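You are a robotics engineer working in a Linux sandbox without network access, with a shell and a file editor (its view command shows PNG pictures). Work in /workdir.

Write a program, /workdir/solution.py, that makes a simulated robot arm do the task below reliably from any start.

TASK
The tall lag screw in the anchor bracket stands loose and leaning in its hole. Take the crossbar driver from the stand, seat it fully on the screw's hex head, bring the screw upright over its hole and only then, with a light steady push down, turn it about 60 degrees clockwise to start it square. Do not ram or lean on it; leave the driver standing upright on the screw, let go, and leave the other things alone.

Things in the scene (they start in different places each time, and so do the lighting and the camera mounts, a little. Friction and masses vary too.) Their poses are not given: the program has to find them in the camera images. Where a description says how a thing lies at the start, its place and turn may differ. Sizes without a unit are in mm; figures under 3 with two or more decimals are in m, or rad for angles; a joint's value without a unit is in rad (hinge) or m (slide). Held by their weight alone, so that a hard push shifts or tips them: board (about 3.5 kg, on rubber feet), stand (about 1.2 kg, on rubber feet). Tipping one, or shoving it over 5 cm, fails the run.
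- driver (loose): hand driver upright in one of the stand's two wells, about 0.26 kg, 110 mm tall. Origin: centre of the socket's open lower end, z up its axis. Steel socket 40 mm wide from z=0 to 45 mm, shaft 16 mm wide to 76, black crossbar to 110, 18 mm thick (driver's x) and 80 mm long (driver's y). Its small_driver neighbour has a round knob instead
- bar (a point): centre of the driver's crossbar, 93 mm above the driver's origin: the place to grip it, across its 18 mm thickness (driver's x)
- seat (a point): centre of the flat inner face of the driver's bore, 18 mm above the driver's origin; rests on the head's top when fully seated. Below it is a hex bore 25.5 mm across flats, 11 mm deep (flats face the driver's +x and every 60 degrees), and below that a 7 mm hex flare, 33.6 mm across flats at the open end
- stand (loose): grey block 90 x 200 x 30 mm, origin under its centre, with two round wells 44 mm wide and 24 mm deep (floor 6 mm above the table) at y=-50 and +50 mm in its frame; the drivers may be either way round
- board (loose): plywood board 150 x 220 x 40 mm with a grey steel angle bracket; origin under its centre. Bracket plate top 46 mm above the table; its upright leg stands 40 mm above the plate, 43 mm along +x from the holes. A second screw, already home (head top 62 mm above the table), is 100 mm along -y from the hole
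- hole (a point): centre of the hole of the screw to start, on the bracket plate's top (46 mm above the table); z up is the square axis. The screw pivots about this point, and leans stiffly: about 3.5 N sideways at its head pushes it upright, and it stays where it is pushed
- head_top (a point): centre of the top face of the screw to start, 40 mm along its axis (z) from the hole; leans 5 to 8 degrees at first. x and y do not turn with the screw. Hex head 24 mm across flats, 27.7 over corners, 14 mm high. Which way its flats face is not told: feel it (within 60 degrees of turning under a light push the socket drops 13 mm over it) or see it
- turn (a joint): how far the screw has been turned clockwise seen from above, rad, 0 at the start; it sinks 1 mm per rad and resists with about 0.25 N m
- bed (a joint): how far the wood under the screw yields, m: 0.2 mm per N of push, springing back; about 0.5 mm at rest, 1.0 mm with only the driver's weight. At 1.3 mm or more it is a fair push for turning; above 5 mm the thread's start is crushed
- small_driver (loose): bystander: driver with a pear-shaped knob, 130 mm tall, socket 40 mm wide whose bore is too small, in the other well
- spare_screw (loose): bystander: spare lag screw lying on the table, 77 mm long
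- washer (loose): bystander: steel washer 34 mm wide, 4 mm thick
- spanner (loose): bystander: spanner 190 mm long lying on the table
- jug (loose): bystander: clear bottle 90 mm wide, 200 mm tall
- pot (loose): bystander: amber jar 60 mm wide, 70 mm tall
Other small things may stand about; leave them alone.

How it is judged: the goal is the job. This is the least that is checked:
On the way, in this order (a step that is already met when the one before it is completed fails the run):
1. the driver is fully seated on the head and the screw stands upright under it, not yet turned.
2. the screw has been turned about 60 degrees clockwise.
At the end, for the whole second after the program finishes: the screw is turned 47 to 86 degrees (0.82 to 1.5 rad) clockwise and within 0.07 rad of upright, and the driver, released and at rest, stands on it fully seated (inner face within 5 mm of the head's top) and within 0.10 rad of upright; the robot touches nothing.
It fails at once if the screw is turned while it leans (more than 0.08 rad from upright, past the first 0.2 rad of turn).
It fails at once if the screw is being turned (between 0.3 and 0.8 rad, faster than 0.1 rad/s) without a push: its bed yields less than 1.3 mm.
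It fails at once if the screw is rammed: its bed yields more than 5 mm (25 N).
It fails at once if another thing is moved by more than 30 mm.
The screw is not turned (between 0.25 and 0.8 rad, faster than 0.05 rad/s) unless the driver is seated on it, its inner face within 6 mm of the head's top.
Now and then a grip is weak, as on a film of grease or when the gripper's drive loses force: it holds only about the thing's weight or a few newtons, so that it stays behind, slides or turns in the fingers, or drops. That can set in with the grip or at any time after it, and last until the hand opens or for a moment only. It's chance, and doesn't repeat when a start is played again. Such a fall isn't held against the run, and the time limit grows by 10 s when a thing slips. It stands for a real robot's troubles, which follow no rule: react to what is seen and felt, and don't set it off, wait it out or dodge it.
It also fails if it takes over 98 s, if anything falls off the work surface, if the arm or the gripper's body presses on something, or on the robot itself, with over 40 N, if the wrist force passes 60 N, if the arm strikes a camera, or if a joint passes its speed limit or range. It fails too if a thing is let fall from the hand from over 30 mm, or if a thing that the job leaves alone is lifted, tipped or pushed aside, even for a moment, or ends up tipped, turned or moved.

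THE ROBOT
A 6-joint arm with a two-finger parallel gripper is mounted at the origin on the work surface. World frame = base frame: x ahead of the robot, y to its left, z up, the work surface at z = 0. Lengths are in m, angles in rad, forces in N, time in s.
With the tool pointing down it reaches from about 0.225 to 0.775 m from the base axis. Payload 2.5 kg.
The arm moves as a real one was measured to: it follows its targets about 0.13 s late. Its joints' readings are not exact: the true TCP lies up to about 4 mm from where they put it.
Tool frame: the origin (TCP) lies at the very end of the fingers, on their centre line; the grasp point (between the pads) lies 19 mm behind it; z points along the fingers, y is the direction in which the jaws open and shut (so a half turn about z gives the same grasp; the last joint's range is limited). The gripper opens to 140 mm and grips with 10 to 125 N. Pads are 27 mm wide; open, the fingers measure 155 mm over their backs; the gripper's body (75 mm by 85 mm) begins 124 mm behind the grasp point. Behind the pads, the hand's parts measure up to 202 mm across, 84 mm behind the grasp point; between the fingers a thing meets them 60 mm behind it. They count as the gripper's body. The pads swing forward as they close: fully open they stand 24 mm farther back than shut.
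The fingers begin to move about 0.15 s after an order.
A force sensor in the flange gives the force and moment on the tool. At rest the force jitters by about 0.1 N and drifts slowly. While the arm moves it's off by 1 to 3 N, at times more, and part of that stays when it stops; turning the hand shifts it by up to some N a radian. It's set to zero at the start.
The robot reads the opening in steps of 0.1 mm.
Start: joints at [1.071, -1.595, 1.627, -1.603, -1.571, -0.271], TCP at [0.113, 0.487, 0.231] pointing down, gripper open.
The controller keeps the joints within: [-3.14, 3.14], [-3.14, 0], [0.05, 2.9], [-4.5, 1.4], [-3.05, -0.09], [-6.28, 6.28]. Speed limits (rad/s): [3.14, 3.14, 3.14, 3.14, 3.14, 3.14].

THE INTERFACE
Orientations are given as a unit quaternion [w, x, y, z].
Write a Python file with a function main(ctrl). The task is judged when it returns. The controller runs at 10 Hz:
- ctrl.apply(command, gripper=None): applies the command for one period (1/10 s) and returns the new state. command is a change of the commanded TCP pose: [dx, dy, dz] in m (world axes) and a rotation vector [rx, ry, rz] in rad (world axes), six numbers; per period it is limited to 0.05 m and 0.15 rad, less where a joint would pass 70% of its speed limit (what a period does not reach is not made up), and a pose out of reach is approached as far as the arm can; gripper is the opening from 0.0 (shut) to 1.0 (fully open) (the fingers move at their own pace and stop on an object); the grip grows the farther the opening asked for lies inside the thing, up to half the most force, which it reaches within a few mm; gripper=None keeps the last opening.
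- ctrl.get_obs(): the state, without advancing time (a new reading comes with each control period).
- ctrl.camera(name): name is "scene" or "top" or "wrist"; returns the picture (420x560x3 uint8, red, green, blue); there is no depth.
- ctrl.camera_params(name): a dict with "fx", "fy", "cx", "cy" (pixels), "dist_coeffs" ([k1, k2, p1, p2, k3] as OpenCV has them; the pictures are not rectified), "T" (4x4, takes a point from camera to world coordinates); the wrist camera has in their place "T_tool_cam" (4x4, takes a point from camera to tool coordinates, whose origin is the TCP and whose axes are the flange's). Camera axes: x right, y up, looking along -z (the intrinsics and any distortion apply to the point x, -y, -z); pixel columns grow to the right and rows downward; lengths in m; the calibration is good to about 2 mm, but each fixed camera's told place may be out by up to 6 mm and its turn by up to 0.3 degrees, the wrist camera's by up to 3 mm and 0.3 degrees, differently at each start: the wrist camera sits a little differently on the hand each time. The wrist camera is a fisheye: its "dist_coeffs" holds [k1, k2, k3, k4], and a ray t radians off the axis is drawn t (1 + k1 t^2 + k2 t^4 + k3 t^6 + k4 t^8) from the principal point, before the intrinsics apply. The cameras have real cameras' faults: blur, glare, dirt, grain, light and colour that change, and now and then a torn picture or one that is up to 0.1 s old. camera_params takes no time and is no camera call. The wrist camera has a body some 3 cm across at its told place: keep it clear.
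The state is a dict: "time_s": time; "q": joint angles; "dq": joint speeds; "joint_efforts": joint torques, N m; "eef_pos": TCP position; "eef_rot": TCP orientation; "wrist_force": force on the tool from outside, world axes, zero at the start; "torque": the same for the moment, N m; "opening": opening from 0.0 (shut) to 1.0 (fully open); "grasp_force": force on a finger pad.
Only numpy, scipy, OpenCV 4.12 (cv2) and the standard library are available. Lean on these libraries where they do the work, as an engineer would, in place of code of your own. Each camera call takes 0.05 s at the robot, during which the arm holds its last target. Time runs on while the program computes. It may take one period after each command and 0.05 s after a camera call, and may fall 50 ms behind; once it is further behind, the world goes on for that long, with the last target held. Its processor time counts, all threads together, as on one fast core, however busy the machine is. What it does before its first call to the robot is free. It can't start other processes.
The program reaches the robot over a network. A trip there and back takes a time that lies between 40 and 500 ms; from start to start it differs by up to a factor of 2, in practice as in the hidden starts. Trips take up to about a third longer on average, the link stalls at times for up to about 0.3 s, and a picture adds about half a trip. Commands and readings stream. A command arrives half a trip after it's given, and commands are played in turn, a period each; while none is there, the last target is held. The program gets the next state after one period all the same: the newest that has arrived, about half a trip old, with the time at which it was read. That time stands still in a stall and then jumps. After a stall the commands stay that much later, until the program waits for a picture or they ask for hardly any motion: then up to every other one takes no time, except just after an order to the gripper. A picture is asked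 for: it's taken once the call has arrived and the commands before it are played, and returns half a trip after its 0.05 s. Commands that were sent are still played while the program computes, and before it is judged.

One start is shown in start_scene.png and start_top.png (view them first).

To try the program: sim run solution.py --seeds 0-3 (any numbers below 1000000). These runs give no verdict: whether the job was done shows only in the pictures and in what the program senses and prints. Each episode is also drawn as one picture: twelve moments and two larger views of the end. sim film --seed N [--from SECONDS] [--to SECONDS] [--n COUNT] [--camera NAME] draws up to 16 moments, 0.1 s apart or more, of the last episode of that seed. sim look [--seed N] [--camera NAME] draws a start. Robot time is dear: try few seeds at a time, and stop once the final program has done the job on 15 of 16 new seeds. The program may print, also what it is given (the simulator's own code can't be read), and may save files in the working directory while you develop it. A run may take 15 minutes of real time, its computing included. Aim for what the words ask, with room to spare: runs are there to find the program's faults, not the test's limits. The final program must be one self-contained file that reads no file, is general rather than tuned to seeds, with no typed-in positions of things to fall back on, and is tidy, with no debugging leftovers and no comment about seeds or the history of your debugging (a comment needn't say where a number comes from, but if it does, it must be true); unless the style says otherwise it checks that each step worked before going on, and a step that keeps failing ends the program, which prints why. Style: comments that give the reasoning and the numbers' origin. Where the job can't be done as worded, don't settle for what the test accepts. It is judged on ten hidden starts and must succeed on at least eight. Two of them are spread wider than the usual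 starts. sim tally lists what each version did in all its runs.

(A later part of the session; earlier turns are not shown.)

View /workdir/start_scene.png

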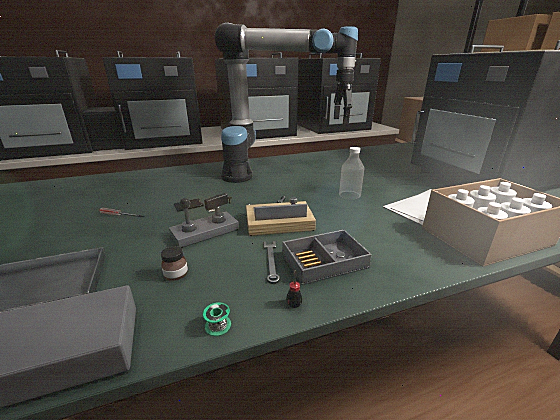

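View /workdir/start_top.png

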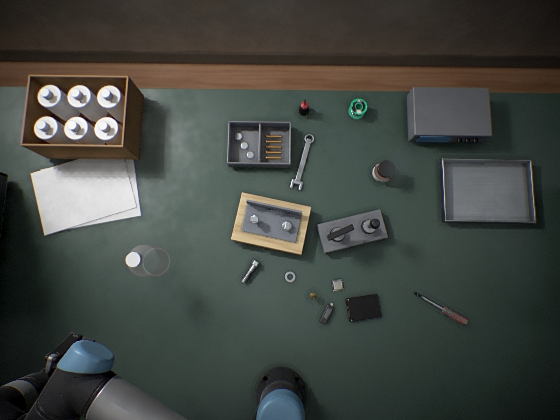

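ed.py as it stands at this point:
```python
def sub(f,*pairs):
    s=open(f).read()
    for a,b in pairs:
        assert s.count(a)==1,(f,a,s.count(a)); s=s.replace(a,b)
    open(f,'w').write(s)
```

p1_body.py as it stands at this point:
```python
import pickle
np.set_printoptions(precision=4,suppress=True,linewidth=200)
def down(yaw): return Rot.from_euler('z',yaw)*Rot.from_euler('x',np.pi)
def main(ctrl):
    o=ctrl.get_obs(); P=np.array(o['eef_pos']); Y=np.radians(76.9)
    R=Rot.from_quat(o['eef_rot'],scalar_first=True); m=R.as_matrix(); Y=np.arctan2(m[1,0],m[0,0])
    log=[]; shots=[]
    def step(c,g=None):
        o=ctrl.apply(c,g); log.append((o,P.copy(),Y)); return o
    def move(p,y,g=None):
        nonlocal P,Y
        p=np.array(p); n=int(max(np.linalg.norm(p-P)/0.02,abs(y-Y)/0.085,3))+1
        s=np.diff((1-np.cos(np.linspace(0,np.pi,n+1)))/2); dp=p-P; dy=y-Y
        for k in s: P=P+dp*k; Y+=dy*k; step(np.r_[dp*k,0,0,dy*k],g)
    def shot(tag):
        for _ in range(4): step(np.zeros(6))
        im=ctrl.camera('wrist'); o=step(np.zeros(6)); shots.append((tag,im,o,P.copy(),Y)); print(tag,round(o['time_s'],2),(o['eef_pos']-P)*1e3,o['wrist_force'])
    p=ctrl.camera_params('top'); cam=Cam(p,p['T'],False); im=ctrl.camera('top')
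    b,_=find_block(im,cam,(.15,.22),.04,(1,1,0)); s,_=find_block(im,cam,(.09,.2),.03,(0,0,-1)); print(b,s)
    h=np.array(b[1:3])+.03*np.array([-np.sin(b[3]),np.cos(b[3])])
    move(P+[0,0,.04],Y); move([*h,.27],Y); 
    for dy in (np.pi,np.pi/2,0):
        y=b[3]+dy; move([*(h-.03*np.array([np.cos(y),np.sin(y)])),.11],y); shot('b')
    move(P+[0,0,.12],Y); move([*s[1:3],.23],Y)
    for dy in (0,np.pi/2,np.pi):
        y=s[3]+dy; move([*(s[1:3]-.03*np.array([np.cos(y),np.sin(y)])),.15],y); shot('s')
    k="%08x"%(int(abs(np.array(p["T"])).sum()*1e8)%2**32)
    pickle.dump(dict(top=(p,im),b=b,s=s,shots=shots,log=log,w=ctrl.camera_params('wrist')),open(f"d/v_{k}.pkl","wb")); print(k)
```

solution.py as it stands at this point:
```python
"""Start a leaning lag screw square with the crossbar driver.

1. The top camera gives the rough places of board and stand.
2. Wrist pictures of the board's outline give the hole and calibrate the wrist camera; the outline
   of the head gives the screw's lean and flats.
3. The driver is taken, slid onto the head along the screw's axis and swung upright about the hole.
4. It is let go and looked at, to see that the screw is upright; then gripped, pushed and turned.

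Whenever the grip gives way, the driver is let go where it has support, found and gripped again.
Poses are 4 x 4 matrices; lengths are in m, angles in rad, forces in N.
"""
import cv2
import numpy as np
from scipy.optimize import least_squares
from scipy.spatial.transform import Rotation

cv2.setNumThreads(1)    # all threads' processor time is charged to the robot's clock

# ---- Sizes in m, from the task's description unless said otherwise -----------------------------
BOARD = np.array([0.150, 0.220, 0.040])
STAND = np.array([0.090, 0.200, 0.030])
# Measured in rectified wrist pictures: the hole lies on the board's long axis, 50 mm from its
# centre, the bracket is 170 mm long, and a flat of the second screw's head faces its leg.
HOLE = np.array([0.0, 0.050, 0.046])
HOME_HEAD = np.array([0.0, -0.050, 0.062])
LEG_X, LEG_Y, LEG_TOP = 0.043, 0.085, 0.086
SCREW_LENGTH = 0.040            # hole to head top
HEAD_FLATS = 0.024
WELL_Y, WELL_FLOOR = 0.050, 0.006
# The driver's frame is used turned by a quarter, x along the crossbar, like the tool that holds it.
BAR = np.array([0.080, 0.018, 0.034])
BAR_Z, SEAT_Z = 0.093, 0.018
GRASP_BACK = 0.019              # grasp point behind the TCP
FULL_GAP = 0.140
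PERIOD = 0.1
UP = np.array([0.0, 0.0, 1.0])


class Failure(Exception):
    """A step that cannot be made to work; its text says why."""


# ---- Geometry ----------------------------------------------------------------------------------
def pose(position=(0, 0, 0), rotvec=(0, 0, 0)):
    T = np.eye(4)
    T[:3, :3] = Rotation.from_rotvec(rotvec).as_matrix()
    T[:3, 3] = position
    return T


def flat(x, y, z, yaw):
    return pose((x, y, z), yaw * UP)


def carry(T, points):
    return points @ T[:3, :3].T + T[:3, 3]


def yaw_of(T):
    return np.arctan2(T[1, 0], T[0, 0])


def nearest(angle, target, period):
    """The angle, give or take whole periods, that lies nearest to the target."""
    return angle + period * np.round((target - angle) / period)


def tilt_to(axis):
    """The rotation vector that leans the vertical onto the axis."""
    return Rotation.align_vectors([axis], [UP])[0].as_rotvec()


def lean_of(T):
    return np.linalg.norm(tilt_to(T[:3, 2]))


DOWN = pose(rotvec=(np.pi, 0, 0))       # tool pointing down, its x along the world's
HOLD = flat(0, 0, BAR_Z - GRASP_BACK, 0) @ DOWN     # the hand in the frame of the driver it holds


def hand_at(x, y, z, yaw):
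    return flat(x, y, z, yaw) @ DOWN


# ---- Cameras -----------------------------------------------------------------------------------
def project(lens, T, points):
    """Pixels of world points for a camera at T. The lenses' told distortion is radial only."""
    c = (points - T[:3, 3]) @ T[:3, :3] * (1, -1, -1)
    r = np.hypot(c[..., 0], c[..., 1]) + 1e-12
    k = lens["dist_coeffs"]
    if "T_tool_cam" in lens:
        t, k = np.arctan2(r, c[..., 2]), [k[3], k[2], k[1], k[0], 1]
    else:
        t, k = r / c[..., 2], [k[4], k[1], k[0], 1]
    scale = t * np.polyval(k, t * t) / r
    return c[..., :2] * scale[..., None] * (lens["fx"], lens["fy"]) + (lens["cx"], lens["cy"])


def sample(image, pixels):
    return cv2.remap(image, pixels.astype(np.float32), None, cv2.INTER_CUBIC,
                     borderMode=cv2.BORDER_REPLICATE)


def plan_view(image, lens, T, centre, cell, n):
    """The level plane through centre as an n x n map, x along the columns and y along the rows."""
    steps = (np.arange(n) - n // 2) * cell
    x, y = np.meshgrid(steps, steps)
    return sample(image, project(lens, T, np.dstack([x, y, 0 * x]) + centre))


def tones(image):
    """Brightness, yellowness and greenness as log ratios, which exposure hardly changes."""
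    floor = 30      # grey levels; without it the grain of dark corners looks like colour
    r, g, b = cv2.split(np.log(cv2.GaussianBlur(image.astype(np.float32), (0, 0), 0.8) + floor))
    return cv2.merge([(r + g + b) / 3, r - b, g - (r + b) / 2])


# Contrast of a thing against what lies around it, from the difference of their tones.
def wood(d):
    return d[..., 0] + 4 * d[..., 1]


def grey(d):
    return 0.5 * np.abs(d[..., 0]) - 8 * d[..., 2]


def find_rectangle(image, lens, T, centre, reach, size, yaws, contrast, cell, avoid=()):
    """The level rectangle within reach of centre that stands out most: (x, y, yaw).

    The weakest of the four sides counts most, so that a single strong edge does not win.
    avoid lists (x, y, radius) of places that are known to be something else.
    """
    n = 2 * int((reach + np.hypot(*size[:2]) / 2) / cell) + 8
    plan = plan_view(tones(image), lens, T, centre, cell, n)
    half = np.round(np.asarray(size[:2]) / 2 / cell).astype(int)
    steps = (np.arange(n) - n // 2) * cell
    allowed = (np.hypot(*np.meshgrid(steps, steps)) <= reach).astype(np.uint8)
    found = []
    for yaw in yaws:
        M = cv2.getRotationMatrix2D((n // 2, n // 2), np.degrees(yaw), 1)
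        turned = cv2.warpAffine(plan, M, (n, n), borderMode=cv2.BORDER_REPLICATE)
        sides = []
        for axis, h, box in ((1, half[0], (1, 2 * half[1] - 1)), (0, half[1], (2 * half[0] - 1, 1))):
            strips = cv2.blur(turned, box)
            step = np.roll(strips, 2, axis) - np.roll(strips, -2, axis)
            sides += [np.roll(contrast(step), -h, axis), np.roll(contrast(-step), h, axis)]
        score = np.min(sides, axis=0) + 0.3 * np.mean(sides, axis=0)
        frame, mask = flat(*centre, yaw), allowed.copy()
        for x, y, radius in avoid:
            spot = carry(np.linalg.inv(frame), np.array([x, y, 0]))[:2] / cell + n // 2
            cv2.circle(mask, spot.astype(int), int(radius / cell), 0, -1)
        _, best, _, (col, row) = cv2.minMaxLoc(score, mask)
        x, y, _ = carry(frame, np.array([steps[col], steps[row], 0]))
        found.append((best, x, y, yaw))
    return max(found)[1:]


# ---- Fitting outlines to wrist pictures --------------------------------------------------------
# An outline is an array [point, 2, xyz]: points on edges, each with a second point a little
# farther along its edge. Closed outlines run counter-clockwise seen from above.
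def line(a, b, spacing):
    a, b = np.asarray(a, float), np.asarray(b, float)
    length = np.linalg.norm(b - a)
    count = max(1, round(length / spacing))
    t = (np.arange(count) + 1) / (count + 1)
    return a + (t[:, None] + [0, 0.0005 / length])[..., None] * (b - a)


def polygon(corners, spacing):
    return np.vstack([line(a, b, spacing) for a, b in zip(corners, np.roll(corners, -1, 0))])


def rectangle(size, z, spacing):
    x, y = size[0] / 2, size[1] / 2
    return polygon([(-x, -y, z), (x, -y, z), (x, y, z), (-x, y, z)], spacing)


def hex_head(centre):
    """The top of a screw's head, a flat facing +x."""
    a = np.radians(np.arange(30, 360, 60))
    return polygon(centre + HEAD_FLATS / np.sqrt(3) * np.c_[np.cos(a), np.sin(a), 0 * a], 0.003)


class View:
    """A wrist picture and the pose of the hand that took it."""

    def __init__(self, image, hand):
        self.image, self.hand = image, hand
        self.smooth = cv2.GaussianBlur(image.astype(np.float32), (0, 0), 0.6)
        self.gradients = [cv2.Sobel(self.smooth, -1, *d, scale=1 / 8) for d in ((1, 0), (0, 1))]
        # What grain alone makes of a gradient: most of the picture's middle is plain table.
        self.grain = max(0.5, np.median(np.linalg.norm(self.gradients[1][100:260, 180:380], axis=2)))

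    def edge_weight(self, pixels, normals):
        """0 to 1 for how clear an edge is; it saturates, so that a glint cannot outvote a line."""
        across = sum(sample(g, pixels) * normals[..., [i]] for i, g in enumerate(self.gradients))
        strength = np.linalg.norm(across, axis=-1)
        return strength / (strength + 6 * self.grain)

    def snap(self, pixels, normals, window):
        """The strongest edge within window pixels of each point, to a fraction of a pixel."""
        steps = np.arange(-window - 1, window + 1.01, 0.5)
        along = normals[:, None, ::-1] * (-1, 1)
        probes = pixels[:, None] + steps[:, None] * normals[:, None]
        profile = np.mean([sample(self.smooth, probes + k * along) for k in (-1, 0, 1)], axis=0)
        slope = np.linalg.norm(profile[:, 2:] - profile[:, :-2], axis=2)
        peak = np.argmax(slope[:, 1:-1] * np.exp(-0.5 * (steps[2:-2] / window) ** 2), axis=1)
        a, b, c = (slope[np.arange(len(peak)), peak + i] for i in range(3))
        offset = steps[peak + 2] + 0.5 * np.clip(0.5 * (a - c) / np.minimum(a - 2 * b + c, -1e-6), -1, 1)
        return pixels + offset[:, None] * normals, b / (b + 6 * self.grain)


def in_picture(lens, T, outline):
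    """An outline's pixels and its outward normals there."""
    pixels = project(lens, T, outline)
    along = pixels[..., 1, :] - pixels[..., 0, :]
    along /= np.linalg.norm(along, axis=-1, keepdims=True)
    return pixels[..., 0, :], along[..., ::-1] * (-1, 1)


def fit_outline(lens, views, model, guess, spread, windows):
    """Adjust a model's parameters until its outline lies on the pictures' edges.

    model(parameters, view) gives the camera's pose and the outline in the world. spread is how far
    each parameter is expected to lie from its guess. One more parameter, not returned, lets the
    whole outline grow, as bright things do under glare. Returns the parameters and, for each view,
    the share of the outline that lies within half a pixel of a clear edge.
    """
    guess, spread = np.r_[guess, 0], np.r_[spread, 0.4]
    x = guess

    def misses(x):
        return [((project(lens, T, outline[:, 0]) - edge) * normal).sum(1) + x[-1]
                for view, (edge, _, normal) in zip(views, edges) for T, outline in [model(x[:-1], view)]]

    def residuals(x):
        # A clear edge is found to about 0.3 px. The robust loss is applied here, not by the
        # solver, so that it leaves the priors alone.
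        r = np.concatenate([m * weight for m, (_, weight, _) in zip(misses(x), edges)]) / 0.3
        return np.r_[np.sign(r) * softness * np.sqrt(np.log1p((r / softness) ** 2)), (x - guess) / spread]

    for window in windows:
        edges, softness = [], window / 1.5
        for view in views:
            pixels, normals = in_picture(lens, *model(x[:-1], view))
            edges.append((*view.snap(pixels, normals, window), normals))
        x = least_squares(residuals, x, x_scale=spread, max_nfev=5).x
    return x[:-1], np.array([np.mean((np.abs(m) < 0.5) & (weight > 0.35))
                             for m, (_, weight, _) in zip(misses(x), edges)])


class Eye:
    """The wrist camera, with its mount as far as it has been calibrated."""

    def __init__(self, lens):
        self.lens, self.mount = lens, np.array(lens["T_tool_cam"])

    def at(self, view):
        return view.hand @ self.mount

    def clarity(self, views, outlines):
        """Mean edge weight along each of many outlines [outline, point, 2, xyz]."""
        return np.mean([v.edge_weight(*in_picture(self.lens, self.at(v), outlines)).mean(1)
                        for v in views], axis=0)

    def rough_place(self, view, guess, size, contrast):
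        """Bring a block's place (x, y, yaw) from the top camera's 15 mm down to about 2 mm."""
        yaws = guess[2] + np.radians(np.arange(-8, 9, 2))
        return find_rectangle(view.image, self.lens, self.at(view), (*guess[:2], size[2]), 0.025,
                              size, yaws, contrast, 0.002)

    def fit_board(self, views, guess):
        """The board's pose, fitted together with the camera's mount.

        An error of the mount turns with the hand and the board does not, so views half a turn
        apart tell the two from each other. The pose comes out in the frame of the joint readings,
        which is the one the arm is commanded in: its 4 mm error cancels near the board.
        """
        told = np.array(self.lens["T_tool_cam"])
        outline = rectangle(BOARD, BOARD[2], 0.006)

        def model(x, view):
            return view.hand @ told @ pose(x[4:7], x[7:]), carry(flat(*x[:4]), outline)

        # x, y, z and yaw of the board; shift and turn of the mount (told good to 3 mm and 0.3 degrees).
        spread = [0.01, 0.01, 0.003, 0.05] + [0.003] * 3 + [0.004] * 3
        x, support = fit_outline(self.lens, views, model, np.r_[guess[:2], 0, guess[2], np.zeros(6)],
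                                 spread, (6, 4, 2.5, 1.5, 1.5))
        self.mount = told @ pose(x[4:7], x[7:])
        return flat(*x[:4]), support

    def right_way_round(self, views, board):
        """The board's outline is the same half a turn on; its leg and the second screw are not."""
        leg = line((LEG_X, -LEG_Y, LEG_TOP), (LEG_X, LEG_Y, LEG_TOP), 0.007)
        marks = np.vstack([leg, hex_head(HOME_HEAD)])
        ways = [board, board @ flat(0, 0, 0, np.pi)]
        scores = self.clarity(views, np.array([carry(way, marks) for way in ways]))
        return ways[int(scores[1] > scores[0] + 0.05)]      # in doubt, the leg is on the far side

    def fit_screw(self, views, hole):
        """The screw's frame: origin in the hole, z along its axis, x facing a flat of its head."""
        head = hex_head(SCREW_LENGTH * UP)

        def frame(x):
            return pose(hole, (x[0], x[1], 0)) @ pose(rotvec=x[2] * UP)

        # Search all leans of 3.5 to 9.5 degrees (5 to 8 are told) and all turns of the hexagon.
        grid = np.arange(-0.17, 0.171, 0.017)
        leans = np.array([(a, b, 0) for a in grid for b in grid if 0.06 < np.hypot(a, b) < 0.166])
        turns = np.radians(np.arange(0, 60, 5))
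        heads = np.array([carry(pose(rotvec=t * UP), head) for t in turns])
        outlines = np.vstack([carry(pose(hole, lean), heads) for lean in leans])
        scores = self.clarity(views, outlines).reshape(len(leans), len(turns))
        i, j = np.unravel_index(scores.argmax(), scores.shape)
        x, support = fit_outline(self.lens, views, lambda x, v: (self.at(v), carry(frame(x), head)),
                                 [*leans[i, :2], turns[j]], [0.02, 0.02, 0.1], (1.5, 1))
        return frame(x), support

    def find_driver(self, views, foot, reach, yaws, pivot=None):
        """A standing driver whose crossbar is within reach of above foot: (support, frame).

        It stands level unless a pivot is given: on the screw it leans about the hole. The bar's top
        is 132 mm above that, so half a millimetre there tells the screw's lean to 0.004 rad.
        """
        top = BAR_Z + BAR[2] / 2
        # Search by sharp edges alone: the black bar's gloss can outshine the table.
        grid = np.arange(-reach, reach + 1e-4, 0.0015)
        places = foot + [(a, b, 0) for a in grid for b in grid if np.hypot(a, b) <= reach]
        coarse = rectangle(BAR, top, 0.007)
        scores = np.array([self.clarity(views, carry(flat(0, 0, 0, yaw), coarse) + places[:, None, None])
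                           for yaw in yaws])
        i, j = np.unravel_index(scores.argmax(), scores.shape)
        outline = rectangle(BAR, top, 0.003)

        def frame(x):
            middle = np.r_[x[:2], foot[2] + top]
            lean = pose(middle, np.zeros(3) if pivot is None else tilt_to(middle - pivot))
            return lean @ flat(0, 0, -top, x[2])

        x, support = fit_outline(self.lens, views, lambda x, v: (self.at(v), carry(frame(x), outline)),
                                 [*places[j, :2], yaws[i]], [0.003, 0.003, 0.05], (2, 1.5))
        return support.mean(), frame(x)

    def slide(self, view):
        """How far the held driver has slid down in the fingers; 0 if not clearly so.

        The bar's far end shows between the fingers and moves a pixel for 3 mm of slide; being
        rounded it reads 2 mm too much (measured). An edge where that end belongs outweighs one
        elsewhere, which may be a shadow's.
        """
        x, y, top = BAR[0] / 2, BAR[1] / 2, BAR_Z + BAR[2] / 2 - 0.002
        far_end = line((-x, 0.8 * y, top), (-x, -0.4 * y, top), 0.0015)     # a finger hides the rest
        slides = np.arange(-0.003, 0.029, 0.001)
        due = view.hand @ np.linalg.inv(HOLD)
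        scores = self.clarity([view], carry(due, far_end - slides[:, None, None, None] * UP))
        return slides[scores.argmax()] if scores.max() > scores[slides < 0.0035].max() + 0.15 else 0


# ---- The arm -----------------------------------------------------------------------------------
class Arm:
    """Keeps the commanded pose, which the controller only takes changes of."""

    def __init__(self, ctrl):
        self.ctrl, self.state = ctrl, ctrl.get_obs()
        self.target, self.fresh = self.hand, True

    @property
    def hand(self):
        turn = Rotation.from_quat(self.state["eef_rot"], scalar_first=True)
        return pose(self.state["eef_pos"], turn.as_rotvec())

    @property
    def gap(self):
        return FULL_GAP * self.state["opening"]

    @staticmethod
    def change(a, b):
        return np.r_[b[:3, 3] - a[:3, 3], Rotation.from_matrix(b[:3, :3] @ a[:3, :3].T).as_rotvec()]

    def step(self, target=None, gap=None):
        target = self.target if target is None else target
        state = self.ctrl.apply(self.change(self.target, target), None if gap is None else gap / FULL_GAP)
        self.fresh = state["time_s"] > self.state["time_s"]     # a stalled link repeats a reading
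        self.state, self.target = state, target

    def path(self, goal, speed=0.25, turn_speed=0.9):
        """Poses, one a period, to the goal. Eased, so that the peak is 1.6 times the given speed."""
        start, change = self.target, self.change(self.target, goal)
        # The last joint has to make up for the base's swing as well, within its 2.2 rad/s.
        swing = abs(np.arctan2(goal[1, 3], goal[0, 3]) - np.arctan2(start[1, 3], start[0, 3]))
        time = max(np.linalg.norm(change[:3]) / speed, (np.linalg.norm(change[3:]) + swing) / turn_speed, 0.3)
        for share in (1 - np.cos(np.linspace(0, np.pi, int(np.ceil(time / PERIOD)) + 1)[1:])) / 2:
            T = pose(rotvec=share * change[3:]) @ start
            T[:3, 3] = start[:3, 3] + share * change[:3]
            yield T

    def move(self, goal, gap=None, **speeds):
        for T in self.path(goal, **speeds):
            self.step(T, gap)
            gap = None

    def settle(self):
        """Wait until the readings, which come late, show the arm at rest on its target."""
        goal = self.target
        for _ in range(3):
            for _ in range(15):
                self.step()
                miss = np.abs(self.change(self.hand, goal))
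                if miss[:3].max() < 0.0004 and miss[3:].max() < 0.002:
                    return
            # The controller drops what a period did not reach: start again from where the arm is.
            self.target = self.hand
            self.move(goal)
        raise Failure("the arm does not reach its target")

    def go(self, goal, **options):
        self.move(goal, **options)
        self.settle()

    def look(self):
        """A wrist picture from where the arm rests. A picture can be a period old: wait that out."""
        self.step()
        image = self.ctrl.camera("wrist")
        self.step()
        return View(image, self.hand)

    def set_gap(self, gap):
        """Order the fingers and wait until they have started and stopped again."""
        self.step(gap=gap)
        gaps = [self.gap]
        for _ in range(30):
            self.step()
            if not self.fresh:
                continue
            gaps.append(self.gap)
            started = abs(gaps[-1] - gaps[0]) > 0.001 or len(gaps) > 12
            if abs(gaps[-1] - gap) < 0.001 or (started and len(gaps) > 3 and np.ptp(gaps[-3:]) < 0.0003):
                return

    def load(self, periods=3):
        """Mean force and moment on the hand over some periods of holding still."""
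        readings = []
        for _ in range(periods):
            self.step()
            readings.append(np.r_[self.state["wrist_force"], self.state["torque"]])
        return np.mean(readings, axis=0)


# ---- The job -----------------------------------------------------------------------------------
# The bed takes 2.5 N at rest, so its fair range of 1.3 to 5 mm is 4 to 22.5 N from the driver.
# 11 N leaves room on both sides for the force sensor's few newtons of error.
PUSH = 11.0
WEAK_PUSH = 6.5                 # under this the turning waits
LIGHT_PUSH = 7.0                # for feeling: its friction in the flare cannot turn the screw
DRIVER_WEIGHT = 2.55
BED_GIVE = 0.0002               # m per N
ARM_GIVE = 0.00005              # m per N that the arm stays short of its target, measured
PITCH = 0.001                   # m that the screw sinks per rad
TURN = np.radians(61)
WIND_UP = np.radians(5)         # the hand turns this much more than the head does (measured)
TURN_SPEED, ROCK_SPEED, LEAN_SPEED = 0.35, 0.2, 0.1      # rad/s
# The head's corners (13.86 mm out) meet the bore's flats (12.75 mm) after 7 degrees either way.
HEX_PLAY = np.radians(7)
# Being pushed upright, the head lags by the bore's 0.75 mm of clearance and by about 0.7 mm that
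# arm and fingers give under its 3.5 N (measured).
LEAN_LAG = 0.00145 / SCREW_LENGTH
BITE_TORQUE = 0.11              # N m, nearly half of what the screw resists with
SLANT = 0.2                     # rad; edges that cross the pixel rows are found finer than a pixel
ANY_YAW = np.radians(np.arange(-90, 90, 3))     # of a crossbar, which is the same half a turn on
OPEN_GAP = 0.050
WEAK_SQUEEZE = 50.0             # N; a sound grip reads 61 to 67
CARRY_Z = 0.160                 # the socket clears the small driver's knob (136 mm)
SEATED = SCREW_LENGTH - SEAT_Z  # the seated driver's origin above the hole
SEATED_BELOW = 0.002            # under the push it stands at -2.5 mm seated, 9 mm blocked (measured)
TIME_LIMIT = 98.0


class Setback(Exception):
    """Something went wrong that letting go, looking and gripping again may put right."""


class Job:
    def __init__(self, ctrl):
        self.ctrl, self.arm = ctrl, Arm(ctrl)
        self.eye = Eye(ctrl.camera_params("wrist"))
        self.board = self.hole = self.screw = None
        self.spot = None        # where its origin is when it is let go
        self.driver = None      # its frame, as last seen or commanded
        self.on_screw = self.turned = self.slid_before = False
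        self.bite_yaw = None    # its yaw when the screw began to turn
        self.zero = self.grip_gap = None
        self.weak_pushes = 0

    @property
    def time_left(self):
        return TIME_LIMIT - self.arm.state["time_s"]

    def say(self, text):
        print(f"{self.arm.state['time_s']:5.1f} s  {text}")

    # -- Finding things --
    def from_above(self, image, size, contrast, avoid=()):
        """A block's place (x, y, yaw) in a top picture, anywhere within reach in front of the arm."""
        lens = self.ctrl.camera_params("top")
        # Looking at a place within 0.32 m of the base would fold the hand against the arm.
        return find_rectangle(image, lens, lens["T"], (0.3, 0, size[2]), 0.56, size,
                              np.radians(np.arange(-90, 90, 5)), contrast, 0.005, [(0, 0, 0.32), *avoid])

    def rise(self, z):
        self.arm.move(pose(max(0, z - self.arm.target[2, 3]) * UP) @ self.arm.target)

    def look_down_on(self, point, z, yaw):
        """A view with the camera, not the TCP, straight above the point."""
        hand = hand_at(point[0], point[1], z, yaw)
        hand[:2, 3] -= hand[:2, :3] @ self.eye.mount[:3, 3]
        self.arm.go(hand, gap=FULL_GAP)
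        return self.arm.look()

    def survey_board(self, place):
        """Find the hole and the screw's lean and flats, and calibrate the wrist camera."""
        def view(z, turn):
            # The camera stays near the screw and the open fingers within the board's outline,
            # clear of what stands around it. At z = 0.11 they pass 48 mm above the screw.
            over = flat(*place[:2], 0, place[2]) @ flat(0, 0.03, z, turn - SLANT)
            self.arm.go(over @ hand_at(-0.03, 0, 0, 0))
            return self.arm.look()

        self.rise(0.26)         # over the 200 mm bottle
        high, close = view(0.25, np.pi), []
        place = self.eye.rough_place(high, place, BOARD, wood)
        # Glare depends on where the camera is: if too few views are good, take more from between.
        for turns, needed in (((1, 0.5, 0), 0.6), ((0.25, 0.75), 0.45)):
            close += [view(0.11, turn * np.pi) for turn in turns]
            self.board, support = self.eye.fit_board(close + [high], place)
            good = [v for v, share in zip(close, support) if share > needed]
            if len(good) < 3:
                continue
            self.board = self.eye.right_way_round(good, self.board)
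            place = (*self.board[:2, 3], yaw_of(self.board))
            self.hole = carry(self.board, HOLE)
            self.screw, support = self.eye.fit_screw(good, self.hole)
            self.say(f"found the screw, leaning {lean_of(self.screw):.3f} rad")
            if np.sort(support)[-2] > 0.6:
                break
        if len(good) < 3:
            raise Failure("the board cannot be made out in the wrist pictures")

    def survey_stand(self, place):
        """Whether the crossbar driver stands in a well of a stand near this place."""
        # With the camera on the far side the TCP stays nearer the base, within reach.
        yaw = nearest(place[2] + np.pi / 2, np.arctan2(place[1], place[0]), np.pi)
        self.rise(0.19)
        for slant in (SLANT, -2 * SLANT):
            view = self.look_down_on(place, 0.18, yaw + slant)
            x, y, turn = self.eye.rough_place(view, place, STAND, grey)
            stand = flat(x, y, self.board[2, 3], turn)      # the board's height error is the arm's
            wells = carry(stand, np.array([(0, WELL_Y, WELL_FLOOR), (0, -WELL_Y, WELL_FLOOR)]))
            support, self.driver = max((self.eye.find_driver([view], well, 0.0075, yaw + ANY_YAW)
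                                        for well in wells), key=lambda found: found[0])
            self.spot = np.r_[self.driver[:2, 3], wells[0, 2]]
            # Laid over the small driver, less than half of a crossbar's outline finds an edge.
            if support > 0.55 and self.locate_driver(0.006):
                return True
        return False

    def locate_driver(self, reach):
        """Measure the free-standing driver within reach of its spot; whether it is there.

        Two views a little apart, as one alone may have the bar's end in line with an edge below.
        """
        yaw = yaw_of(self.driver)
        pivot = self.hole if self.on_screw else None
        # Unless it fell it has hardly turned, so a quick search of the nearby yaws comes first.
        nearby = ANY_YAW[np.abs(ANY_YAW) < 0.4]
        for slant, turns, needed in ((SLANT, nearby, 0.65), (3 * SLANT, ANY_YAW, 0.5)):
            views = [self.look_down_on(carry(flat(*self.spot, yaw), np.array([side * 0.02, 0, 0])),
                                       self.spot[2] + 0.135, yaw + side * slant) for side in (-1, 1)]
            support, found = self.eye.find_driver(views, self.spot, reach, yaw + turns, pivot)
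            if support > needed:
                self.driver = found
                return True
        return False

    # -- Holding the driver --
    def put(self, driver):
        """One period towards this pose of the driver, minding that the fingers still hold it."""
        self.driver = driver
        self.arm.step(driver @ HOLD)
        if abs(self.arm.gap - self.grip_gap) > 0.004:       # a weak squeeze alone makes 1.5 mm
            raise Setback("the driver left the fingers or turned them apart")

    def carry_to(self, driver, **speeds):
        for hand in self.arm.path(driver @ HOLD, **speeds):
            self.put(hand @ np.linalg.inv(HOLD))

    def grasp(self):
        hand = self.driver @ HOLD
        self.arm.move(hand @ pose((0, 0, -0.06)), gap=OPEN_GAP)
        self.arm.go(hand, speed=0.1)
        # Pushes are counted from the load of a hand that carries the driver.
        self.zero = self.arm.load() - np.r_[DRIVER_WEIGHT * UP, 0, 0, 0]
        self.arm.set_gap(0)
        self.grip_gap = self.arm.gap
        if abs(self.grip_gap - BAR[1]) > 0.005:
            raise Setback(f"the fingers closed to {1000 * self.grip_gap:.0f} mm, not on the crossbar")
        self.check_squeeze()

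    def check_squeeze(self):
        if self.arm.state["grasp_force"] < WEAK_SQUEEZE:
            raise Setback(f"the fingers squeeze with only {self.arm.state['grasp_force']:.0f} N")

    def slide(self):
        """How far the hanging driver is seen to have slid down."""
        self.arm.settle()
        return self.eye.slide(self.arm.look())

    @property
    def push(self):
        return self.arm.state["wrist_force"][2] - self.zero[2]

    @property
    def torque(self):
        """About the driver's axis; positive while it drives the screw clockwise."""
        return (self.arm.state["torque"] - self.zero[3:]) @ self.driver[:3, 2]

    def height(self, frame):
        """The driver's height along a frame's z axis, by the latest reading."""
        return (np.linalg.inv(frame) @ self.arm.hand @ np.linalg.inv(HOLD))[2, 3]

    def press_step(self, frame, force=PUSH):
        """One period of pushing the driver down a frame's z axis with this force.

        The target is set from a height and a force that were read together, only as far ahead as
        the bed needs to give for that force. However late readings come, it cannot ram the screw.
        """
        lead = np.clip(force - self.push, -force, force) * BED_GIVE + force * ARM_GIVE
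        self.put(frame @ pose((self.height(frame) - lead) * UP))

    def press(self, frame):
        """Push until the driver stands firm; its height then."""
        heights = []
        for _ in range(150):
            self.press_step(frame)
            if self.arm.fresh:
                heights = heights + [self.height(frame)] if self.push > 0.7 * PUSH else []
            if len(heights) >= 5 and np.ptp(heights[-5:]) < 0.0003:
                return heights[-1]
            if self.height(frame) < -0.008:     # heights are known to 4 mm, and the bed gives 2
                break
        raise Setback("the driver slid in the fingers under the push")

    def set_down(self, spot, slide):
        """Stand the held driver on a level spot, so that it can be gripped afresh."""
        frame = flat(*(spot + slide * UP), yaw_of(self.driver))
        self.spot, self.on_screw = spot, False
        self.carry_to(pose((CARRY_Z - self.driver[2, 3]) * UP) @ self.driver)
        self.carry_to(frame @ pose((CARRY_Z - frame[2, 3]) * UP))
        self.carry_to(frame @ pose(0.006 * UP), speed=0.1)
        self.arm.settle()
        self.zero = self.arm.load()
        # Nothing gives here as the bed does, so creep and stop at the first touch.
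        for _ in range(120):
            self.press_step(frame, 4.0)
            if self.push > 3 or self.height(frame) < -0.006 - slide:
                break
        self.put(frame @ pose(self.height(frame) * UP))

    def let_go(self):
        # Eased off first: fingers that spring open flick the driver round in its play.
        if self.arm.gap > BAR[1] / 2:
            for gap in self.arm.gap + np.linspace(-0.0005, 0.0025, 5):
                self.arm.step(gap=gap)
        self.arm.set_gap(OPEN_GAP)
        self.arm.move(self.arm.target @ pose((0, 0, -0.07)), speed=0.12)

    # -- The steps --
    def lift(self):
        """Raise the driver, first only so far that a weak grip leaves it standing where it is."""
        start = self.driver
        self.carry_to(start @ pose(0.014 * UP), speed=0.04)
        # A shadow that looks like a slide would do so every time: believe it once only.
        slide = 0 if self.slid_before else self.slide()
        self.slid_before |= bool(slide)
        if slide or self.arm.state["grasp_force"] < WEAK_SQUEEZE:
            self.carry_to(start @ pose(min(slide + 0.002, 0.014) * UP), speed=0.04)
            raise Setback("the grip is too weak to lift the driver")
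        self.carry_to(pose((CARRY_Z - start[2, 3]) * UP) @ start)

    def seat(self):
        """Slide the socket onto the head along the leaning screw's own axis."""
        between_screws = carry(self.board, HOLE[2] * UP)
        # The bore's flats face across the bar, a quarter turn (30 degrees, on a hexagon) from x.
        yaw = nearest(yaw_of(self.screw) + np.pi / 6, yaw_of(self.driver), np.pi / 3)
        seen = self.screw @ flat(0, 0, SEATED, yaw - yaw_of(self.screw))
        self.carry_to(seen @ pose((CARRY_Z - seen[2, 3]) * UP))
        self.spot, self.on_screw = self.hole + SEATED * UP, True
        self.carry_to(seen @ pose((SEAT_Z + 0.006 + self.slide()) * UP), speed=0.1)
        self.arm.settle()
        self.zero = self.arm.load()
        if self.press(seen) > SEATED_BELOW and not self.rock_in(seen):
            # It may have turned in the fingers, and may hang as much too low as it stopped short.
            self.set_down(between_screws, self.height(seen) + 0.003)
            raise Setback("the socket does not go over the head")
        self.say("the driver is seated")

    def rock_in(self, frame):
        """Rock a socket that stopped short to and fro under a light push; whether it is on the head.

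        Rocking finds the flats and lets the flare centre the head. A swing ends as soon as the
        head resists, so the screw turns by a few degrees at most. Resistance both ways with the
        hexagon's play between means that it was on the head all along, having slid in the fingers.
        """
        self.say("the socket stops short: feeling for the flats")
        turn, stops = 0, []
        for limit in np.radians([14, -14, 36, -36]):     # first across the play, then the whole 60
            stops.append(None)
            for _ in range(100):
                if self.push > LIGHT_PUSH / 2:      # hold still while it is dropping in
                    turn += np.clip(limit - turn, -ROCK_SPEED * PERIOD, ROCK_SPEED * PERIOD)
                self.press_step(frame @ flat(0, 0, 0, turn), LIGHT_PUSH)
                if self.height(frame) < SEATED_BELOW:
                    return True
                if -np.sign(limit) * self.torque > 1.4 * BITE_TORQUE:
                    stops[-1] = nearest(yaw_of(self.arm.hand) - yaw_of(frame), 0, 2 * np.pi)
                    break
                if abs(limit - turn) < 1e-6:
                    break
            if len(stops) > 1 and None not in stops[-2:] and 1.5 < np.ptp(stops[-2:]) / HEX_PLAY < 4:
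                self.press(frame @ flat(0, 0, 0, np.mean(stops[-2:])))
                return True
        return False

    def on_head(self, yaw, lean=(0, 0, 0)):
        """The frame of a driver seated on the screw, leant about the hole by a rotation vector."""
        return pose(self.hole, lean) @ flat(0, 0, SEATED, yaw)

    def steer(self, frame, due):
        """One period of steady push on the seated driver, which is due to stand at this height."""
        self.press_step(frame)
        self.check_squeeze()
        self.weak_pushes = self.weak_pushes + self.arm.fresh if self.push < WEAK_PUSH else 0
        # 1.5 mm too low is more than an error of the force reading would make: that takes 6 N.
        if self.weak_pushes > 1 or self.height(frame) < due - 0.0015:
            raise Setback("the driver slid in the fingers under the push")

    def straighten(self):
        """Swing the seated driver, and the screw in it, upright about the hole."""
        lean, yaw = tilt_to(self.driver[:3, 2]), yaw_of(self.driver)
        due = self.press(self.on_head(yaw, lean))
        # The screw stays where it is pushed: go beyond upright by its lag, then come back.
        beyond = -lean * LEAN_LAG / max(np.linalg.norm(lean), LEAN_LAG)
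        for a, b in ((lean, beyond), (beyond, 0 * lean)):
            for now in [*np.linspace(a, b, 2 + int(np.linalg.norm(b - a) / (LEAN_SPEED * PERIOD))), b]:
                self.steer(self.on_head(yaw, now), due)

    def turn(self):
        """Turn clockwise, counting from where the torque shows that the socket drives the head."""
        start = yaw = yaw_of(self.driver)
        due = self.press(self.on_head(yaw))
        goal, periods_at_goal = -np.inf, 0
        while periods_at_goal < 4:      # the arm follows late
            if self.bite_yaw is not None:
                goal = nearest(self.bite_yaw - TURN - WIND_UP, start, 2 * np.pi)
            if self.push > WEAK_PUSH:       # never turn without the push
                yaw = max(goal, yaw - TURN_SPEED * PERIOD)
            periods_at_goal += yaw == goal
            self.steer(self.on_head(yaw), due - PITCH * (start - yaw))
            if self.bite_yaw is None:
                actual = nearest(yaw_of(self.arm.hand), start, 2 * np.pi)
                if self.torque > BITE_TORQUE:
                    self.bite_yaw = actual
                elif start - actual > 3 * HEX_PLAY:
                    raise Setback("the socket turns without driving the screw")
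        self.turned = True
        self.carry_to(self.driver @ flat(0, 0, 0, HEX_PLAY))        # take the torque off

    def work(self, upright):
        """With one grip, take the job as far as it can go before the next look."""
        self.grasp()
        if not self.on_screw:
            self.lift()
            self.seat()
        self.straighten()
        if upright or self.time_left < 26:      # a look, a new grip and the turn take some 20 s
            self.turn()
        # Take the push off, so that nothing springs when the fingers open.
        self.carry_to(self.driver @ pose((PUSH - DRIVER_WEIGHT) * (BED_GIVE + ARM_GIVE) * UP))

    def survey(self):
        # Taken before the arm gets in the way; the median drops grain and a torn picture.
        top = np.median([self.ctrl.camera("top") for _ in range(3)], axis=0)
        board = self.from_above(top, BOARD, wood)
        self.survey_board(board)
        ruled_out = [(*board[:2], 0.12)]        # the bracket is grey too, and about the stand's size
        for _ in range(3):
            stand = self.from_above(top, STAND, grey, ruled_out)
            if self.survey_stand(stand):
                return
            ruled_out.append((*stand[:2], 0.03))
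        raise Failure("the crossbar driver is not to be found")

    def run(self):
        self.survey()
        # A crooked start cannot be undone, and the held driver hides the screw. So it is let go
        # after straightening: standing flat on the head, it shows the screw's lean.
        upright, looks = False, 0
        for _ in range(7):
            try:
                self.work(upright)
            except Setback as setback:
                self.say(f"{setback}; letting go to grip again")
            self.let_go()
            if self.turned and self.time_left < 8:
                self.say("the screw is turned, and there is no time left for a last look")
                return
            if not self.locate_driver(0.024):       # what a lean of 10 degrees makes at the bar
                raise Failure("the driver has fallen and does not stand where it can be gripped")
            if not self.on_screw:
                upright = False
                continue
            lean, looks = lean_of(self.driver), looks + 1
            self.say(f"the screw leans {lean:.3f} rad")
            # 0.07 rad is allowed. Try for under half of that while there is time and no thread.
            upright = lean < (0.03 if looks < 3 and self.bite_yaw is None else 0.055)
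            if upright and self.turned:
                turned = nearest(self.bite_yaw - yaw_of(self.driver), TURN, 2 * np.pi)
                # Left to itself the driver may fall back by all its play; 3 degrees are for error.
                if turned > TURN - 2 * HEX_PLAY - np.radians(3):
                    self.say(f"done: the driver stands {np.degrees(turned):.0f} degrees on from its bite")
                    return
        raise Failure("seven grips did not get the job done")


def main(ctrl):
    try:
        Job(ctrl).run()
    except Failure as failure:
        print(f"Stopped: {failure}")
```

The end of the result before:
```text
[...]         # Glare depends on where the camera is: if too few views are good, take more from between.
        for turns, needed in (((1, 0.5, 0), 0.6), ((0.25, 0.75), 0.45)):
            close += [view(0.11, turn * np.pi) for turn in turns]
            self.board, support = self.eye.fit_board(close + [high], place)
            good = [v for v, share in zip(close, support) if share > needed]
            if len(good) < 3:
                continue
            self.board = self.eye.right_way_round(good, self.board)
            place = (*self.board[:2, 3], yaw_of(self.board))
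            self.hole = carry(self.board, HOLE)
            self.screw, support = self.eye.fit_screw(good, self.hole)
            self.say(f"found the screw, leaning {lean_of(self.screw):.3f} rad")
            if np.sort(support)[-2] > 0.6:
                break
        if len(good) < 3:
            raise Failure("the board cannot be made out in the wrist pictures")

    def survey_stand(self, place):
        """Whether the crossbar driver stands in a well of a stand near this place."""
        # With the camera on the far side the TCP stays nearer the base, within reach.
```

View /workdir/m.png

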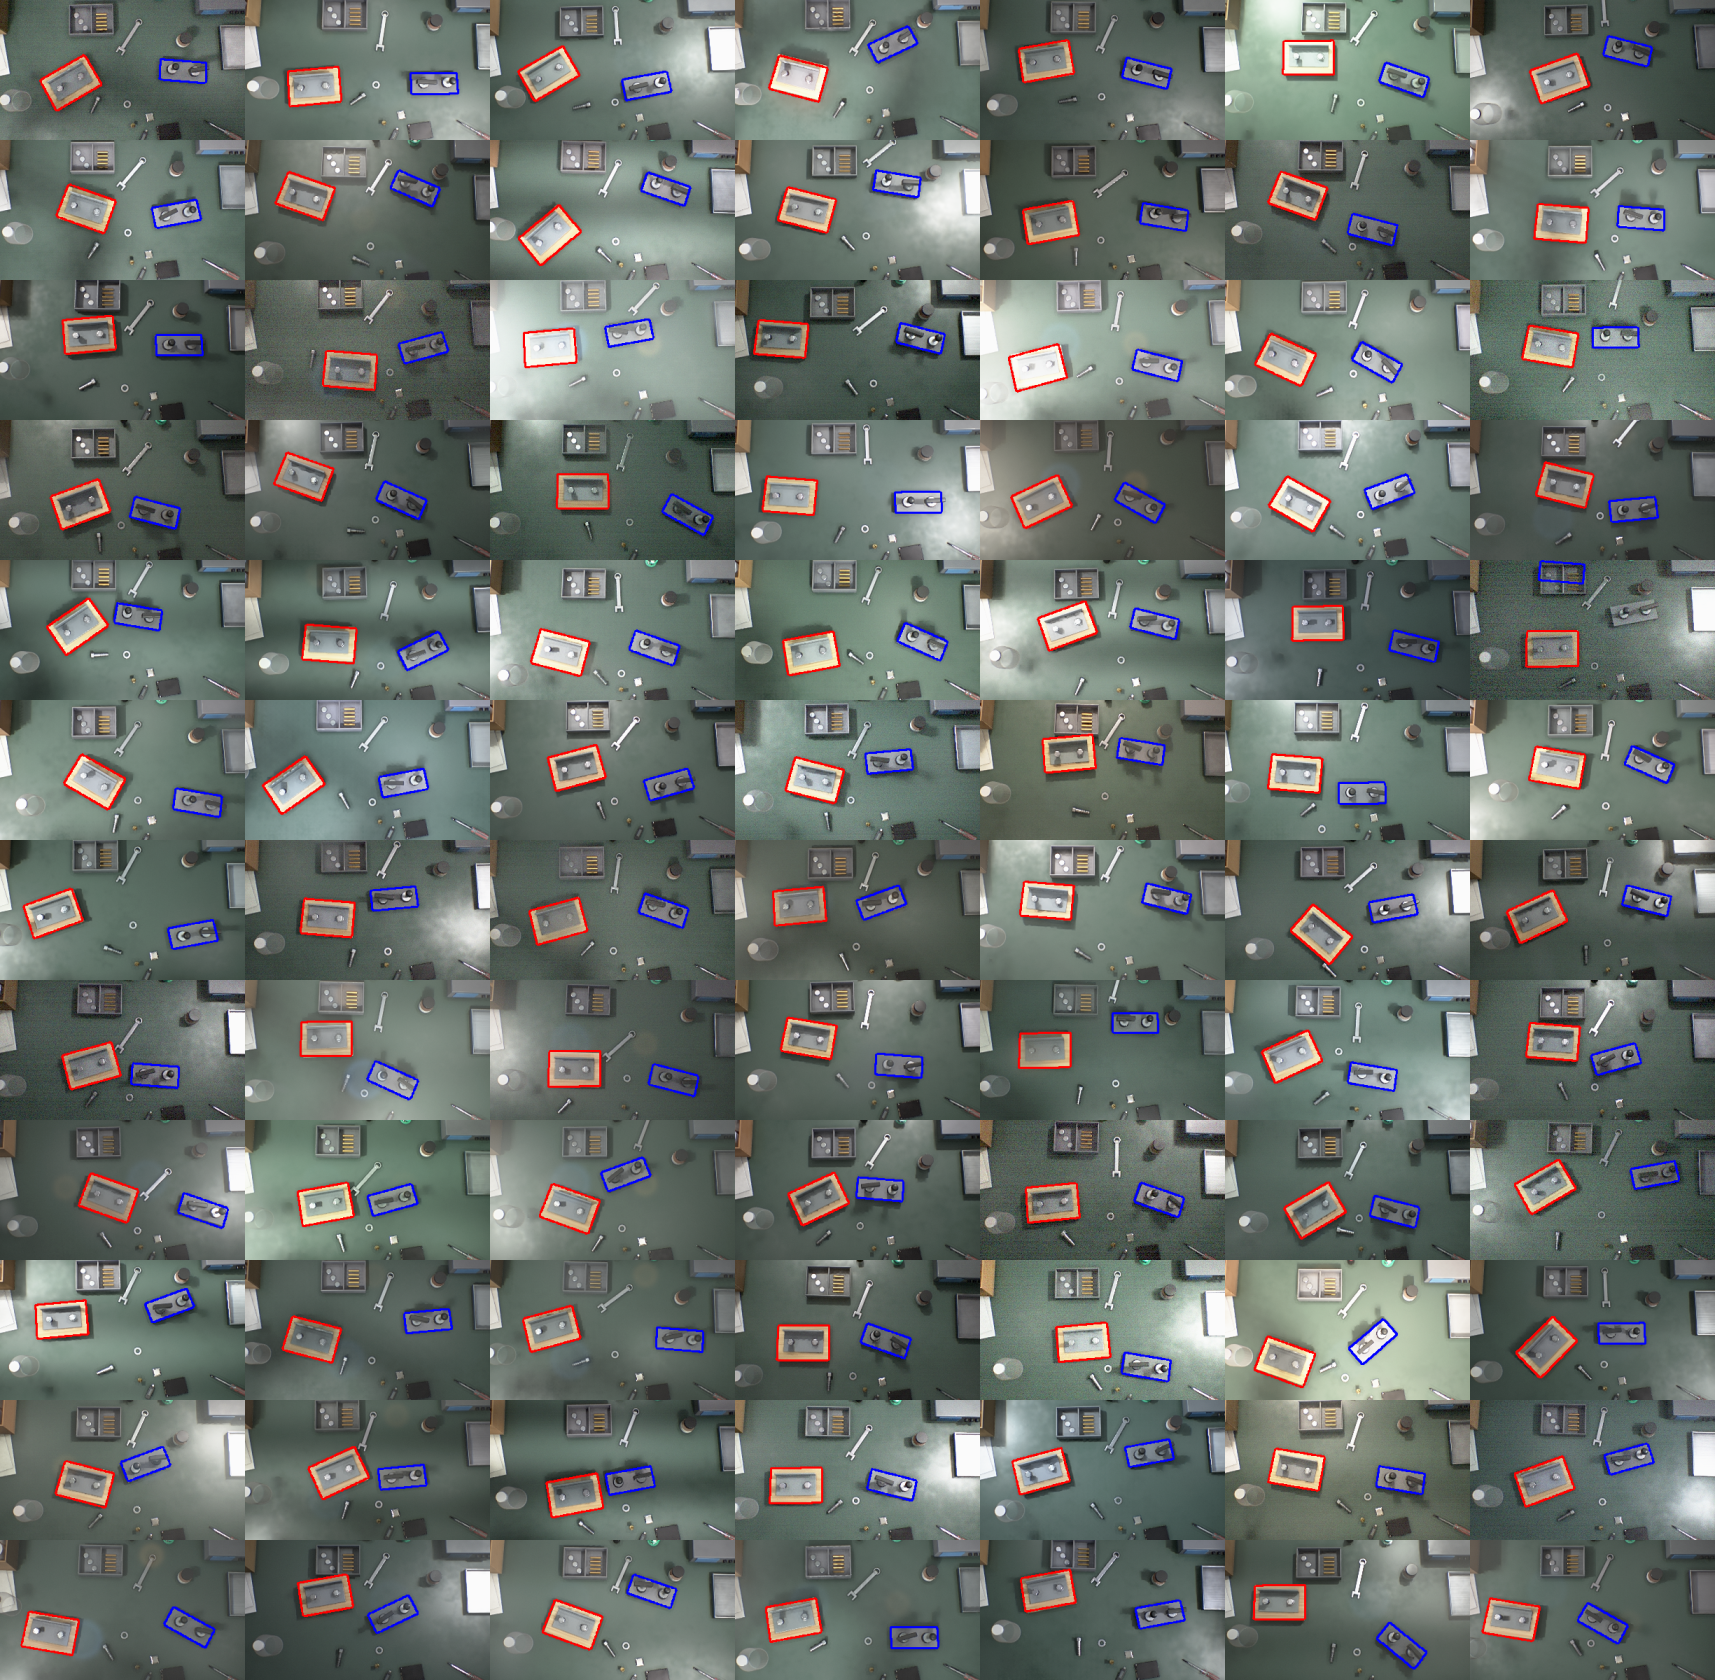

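```bash
cd /workdir; python3 - <<'E'
from ed import sub
sub('job.py',("        for _ in range(3):\n            stand =","        for _ in range(4):\n            stand ="),("(*stand[:2], 0.03)","(*stand[:2], 0.04)"),
('''        self.spot = None        # where its origin is when it is let go
        self.driver = None      # its frame, as last seen or commanded
''','''        self.driver = None      # the driver's frame, as last seen or commanded
        self.spot = None        # where its origin comes to rest when it is let go
'''),
("        self.zero = self.grip_gap = None\n","        self.zero = None        # force and moment read while it hangs free in the fingers\n        self.grip_gap = None\n"))
E
cat core.py arm.py job.py > solution.py; sim run solution.py --seeds 134,1000-1007 | grep -v -e printed
```

```text
seed 134: ran (60.23 s, 0.47 s of it while the program computed)
  peaks (forces smoothed over 0.04 s; joint_speed as a share of its limit): {'wrist_N': 10.24, 'joint_speed': 0.45}
     11.7 s  found the screw, leaning 0.094 rad
     20.3 s  the fingers squeeze with only 11 N; letting go to grip again
     37.4 s  the driver is seated
     44.9 s  the screw leans 0.013 rad
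     58.8 s  the screw leans 0.011 rad
     58.8 s  done: the driver stands 59 degrees on from its bite
seed 1000: ran (51.43 s, 0.55 s of it while the program computed)
  peaks (forces smoothed over 0.04 s; joint_speed as a share of its limit): {'wrist_N': 8.63, 'joint_speed': 0.43}
     11.0 s  found the screw, leaning 0.099 rad
     29.1 s  the driver is seated
     36.4 s  the screw leans 0.020 rad
     50.0 s  the screw leans 0.005 rad
     50.0 s  done: the driver stands 58 degrees on from its bite
seed 1001: ran (58.16 s, 0.61 s of it while the program computed)
  peaks (forces smoothed over 0.04 s; joint_speed as a share of its limit): {'wrist_N': 9.01, 'joint_speed': 0.44}
     10.9 s  found the screw, leaning 0.132 rad
     20.5 s  the grip is too weak to lift the driver; letting go to grip again
     35.7 s  the driver is seated
     43.4 s  the screw leans 0.013 rad
     56.7 s  the screw leans 0.011 rad
     56.7 s  done: the driver stands 59 degrees on from its bite
seed 1002: ran (58.88 s, 0.52 s of it while the program computed)
  peaks (forces smoothed over 0.04 s; joint_speed as a share of its limit): {'wrist_N': 9.81, 'joint_speed': 0.45}
     11.2 s  found the screw, leaning 0.092 rad
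     19.6 s  the fingers squeeze with only 17 N; letting go to grip again
     36.2 s  the driver is seated
     43.6 s  the screw leans 0.008 rad
     57.5 s  the screw leans 0.005 rad
     57.5 s  done: the driver stands 58 degrees on from its bite
seed 1003: ran (51.41 s, 0.38 s of it while the program computed)
  peaks (forces smoothed over 0.04 s; joint_speed as a share of its limit): {'wrist_N': 9.16, 'joint_speed': 0.46}
     11.4 s  found the screw, leaning 0.090 rad
     29.3 s  the driver is seated
     36.7 s  the screw leans 0.009 rad
     50.0 s  the screw leans 0.009 rad
     50.0 s  done: the driver stands 58 degrees on from its bite
seed 1004: ran (50.92 s, 0.47 s of it while the program computed)
  peaks (forces smoothed over 0.04 s; joint_speed as a share of its limit): {'wrist_N': 8.99, 'joint_speed': 0.46}
     11.4 s  found the screw, leaning 0.095 rad
     28.8 s  the driver is seated
     35.9 s  the screw leans 0.019 rad
     49.5 s  the screw leans 0.007 rad
     49.5 s  done: the driver stands 58 degrees on from its bite
seed 1005: ran (52.18 s, 0.38 s of it while the program computed)
  peaks (forces smoothed over 0.04 s; joint_speed as a share of its limit): {'wrist_N': 9.87, 'joint_speed': 0.44}
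     11.3 s  found the screw, leaning 0.103 rad
     30.4 s  the driver is seated
     37.4 s  the screw leans 0.013 rad
     50.8 s  the screw leans 0.014 rad
     50.8 s  done: the driver stands 58 degrees on from its bite
seed 1006: ran (53.24 s, 0.47 s of it while the program computed)
  peaks (forces smoothed over 0.04 s; joint_speed as a share of its limit): {'wrist_N': 9.23, 'joint_speed': 0.45}
     11.8 s  found the screw, leaning 0.113 rad
     30.7 s  the driver is seated
     38.1 s  the screw leans 0.023 rad
     51.8 s  the screw leans 0.003 rad
     51.8 s  done: the driver stands 59 degrees on from its bite
seed 1007: ran (51.48 s, 0.48 s of it while the program computed)
  peaks (forces smoothed over 0.04 s; joint_speed as a share of its limit): {'wrist_N': 9.58, 'joint_speed': 0.43}
     10.8 s  found the screw, leaning 0.119 rad
     29.4 s  the driver is seated
     36.8 s  the screw leans 0.018 rad
     50.1 s  the screw leans 0.015 rad
     50.1 s  done: the driver stands 58 degrees on from its bite
seed 134 drawn, picture: /workdir/pics/film_51_134.png
seed 1000 drawn, picture: /workdir/pics/film_51_1000.png
seed 1001 drawn, picture: /workdir/pics/film_51_1001.png
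seed 1002 drawn, picture: /workdir/pics/film_51_1002.png
seed 1003 drawn, picture: /workdir/pics/film_51_1003.png
seed 1004 drawn, picture: /workdir/pics/film_51_1004.png
seed 1005 drawn, picture: /workdir/pics/film_51_1005.png
seed 1006 drawn, picture: /workdir/pics/film_51_1006.png
seed 1007 drawn, picture: /workdir/pics/film_51_1007.png
9 run
```

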